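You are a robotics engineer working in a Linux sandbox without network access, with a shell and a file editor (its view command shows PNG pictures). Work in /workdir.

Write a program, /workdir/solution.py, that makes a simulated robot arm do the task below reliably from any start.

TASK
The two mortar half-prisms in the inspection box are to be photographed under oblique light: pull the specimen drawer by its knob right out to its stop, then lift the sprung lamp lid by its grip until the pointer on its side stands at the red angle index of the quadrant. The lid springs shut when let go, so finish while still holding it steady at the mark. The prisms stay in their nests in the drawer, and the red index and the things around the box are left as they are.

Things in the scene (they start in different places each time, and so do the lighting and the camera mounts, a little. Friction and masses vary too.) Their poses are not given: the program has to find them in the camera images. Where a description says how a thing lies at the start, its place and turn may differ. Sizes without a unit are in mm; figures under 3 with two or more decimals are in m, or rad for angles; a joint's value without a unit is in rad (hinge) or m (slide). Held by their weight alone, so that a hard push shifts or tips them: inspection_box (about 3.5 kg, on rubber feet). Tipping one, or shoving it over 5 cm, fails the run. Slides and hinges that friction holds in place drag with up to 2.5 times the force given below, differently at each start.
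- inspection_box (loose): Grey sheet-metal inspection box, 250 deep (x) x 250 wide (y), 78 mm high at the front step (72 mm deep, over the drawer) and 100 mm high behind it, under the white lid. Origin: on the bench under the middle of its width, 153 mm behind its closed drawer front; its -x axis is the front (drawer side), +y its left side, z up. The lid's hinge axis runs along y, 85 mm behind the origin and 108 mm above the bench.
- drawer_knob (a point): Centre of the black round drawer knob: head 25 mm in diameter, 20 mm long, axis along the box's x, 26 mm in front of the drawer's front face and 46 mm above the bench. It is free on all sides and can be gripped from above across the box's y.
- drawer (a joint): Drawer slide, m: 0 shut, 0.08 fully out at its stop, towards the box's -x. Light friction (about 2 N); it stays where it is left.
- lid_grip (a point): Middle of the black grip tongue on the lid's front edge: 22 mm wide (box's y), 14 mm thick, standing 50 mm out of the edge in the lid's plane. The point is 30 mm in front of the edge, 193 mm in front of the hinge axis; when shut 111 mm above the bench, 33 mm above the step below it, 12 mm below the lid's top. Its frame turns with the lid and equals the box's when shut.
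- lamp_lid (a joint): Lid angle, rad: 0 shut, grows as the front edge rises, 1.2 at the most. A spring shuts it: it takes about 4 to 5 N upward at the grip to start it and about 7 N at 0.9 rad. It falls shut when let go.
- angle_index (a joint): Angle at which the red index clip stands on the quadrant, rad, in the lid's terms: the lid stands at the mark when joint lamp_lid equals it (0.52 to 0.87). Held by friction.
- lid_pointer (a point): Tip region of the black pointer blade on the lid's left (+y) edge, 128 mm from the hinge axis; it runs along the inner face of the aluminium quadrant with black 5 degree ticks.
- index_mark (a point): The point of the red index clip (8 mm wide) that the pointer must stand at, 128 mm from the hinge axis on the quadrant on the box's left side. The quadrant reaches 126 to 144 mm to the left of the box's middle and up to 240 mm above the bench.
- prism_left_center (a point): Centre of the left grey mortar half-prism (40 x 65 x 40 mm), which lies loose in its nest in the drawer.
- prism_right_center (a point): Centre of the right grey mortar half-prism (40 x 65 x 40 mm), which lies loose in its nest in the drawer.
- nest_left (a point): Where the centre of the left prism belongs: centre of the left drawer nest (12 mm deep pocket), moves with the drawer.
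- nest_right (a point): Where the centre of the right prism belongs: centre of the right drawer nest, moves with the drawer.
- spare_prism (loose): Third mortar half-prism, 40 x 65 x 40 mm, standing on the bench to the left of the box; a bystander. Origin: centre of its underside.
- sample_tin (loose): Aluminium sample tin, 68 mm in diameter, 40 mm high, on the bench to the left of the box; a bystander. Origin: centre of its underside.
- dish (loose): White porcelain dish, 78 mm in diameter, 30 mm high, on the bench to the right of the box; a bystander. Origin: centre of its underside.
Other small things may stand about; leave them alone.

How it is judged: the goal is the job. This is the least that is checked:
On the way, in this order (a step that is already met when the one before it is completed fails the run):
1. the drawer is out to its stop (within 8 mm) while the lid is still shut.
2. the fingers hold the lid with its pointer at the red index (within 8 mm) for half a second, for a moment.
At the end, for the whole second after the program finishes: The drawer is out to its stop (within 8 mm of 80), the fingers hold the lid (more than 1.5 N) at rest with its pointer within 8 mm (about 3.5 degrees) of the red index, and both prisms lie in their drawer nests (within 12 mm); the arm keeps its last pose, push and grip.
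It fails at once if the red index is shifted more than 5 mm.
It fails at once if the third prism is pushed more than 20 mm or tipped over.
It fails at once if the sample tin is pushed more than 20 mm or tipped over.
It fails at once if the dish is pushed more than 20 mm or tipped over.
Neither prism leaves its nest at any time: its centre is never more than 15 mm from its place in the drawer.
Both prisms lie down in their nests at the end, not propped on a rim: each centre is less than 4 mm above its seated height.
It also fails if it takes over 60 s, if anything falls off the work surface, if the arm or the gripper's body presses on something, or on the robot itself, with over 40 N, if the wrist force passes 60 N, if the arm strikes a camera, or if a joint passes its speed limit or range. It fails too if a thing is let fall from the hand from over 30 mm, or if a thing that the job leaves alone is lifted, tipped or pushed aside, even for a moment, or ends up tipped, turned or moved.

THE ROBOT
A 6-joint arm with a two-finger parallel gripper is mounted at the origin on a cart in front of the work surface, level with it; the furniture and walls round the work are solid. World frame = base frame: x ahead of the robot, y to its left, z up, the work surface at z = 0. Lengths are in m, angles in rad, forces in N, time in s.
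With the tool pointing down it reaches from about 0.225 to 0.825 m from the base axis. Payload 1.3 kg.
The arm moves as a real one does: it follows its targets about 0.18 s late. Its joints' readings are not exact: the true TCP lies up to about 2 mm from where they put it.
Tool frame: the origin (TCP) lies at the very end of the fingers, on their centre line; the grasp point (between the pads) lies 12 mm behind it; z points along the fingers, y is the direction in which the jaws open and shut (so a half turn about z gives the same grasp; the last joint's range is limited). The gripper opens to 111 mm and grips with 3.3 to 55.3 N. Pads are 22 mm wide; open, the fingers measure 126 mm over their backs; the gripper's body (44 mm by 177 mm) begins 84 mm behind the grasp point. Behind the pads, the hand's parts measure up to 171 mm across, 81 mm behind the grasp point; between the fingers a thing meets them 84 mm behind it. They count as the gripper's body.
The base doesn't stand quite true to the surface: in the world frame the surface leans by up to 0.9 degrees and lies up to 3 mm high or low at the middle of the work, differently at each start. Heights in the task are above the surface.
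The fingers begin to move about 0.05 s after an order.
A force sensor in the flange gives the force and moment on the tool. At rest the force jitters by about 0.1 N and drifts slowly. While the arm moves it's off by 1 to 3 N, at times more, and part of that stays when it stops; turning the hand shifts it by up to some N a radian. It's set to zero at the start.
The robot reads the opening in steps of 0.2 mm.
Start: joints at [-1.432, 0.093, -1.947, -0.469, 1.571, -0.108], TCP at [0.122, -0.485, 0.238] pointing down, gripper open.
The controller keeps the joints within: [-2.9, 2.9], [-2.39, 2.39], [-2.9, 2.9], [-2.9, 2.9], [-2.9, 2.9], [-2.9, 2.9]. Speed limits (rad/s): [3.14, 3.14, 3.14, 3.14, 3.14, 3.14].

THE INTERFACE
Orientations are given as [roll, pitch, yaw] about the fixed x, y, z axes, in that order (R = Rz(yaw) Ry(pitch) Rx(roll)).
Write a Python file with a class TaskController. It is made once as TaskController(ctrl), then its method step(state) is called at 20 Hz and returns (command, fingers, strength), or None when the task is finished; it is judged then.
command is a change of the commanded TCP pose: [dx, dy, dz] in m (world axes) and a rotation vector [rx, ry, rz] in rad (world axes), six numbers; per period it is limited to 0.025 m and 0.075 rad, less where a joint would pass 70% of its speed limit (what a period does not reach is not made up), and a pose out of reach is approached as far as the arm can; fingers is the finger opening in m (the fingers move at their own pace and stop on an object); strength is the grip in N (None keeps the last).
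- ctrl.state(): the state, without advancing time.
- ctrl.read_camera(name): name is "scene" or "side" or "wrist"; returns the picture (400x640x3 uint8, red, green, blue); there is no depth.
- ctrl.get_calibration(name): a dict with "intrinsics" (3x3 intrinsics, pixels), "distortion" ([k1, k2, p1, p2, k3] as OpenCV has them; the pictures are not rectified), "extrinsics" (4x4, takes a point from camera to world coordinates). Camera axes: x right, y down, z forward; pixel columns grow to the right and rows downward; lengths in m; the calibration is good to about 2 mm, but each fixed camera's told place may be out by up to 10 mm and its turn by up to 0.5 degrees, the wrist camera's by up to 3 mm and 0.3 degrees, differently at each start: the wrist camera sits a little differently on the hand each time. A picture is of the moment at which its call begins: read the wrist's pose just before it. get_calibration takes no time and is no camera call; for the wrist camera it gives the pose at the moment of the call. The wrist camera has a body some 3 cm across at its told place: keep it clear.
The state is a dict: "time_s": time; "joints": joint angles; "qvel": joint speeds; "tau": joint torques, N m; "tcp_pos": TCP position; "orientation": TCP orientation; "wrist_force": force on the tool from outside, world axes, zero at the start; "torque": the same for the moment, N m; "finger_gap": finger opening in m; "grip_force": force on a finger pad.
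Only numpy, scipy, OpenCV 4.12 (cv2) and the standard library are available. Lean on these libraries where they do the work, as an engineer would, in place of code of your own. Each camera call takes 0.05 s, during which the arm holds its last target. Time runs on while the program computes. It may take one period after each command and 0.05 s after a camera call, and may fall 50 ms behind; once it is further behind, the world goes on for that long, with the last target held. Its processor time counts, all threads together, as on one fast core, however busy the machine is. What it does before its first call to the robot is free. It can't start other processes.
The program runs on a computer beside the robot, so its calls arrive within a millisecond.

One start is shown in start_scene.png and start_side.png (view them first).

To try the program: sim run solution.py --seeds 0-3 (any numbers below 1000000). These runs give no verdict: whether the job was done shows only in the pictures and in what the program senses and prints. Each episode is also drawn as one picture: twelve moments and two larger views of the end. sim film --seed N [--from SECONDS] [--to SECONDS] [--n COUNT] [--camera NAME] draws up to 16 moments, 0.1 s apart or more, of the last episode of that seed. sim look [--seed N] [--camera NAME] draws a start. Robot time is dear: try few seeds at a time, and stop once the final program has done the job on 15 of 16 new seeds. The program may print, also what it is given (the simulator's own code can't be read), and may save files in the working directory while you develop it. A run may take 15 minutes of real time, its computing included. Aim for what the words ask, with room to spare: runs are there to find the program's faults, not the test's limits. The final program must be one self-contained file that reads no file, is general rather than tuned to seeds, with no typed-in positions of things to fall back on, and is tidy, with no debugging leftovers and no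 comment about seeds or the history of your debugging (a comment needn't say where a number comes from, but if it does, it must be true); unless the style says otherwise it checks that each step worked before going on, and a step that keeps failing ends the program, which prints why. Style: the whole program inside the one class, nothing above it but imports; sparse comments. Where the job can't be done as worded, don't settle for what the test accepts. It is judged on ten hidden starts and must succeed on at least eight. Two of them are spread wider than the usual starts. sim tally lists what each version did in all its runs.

View /workdir/start_scene.png

View /workdir/start_side.png

```bash
cd /workdir; ls -la; sim --help; sim run --help; sim look --help; sim film --help; nproc; python3 -V
```

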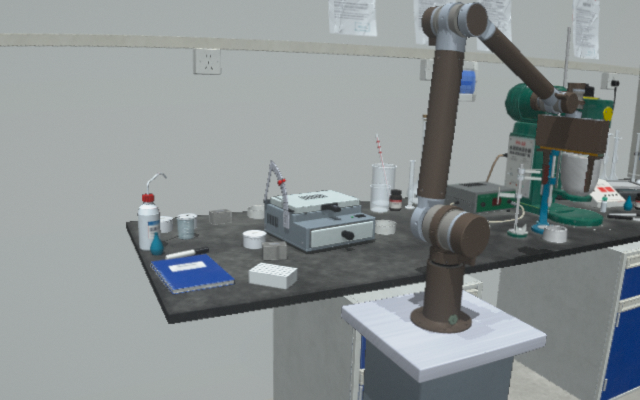

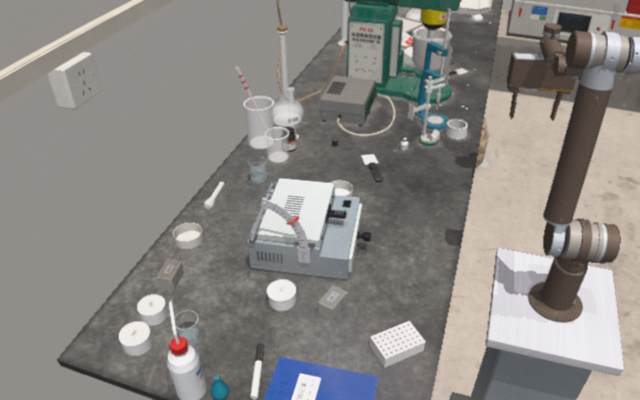

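```text
total 704
drwxr-xr-x  3 agent agent   4096 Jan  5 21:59 .
drwxr-xr-x 23 root  root    4096 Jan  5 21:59 ..
drwxr-xr-x  2 agent agent   4096 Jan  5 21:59 pics
-rw-r--r--  1 agent agent 329663 Jan  1  1970 start_scene.png
-rw-r--r--  1 agent agent 374403 Jan  1  1970 start_side.png
usage: sim [-h] {run,look,film,tally} ...

positional arguments:
  {run,look,film,tally}

options:
  -h, --help            show this help message and exit
usage: sim run [-h] [--seeds SEEDS] [--film] program

positional arguments:
  program

options:
  -h, --help     show this help message and exit
  --seeds SEEDS
  --film
usage: sim look [-h] [--seed SEED] [--camera CAMERA]

options:
  -h, --help       show this help message and exit
  --seed SEED
  --camera CAMERA
usage: sim film [-h] [--seed SEED] [--from START] [--to STOP] [--n N]
                [--camera CAMERA]

options:
  -h, --help       show this help message and exit
  --seed SEED
  --from START
  --to STOP
  --n N
  --camera CAMERA
4
Python 3.13.15
```

```bash
cd /workdir; cat > p0.py <<'E'
import numpy as np, cv2
np.set_printoptions(precision=4,suppress=True)
class TaskController:
    def __init__(s,c):
        s.c=c
        print(c.state())
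        for n in ['scene','side','wrist']:
            print(n,c.get_calibration(n))
        cv2.imwrite('w0.png',c.read_camera('wrist')[...,::-1])
    def step(s,st): return None
E
time sim run p0.py --seeds 0; for i in 1 2 3 4 5 6; do sim look --seed $i --camera side; done; ls pics; sim tally
```

```text
seed 0: ran (1.35 s)
  peaks (forces smoothed over 0.04 s; joint_speed as a share of its limit): {'wrist_N': 1.9, 'joint_speed': 0.02}
  printed:
    {'time_s': 0.0, 'joints': array([-1.4307,  0.1039, -1.9538, -0.4595,  1.5714, -0.1076]), 'qvel': array([ 0.0062, -0.0399,  0.0479, -0.0641, -0.0099, -0.0003]), 'tau': array([  0.0001, -10.4895,   8.0921,  -1.8564,  -0.0058,   0.012 ]), 'tcp_pos': array([ 0.1221, -0.4803,  0.2285]), 'orientation': array([-3.1381,  0.0272, -1.323 ]), 'wrist_force': array([0., 0., 0.]), 'torque': array([-0.0001, -0.0011,  0.0007]), 'grip_force': 0.0, 'finger_gap': 0.111188}
    scene {'intrinsics': array([[543.8153,   0.    , 323.7395],
           [  0.    , 543.8153, 201.7027],
           [  0.    ,   0.    ,   1.    ]]), 'distortion': array([-0.1301,  0.    ,  0.    ,  0.    ,  0.    ]), 'extrinsics': array([[-0.4561, -0.1849,  0.8705, -0.8156],
           [-0.8891,  0.1353, -0.4372,  0.6646],
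           [-0.037 , -0.9734, -0.2261,  0.4949],
           [ 0.    ,  0.    ,  0.    ,  1.    ]])}
    side {'intrinsics': array([[534.0265,   0.    , 318.0755],
           [  0.    , 534.0265, 202.4115],
           [  0.    ,   0.    ,   1.    ]]), 'distortion': array([-0.106,  0.   ,  0.   ,  0.   ,  0.   ]), 'extrinsics': array([[-0.9467, -0.1889,  0.261 ,  0.247 ],
           [-0.322 ,  0.5831, -0.7459,  0.9671],
           [-0.0113, -0.7901, -0.6128,  0.9515],
           [ 0.    ,  0.    ,  0.    ,  1.    ]])}
    wrist {'intrinsics': array([[334.1326,   0.    , 314.6136],
           [  0.    , 334.1326, 195.0094],
           [  0.    ,   0.    ,   1.    ]]), 'distortion': array([0.0201, 0.    , 0.    , 0.    , 0.    ]), 'extrinsics': array([[-0.9697, -0.2336, -0.0716,  0.1422],
           [-0.2443,  0.9235,  0.2957, -0.5622],
           [-0.003 ,  0.3042, -0.9526,  0.3913],
           [ 0.    ,  0.    ,  0.    ,  1.    ]])}
1 run
picture: /workdir/pics/look_1.png
picture: /workdir/pics/look_2.png
picture: /workdir/pics/look_3.png
picture: /workdir/pics/look_4.png
picture: /workdir/pics/look_5.png
picture: /workdir/pics/look_6.png
look_1.png
look_2.png
look_3.png
look_4.png
look_5.png
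look_6.png
version 1, p0.py: 1 runs, on seeds 0; peak wrist force 2 N, highest fall 0 mm, largest shift of a thing to be left alone 0 mm
The program as it stands hasn't run.

real	0m5.699s
user	0m0.032s
sys	0m0.012s
```

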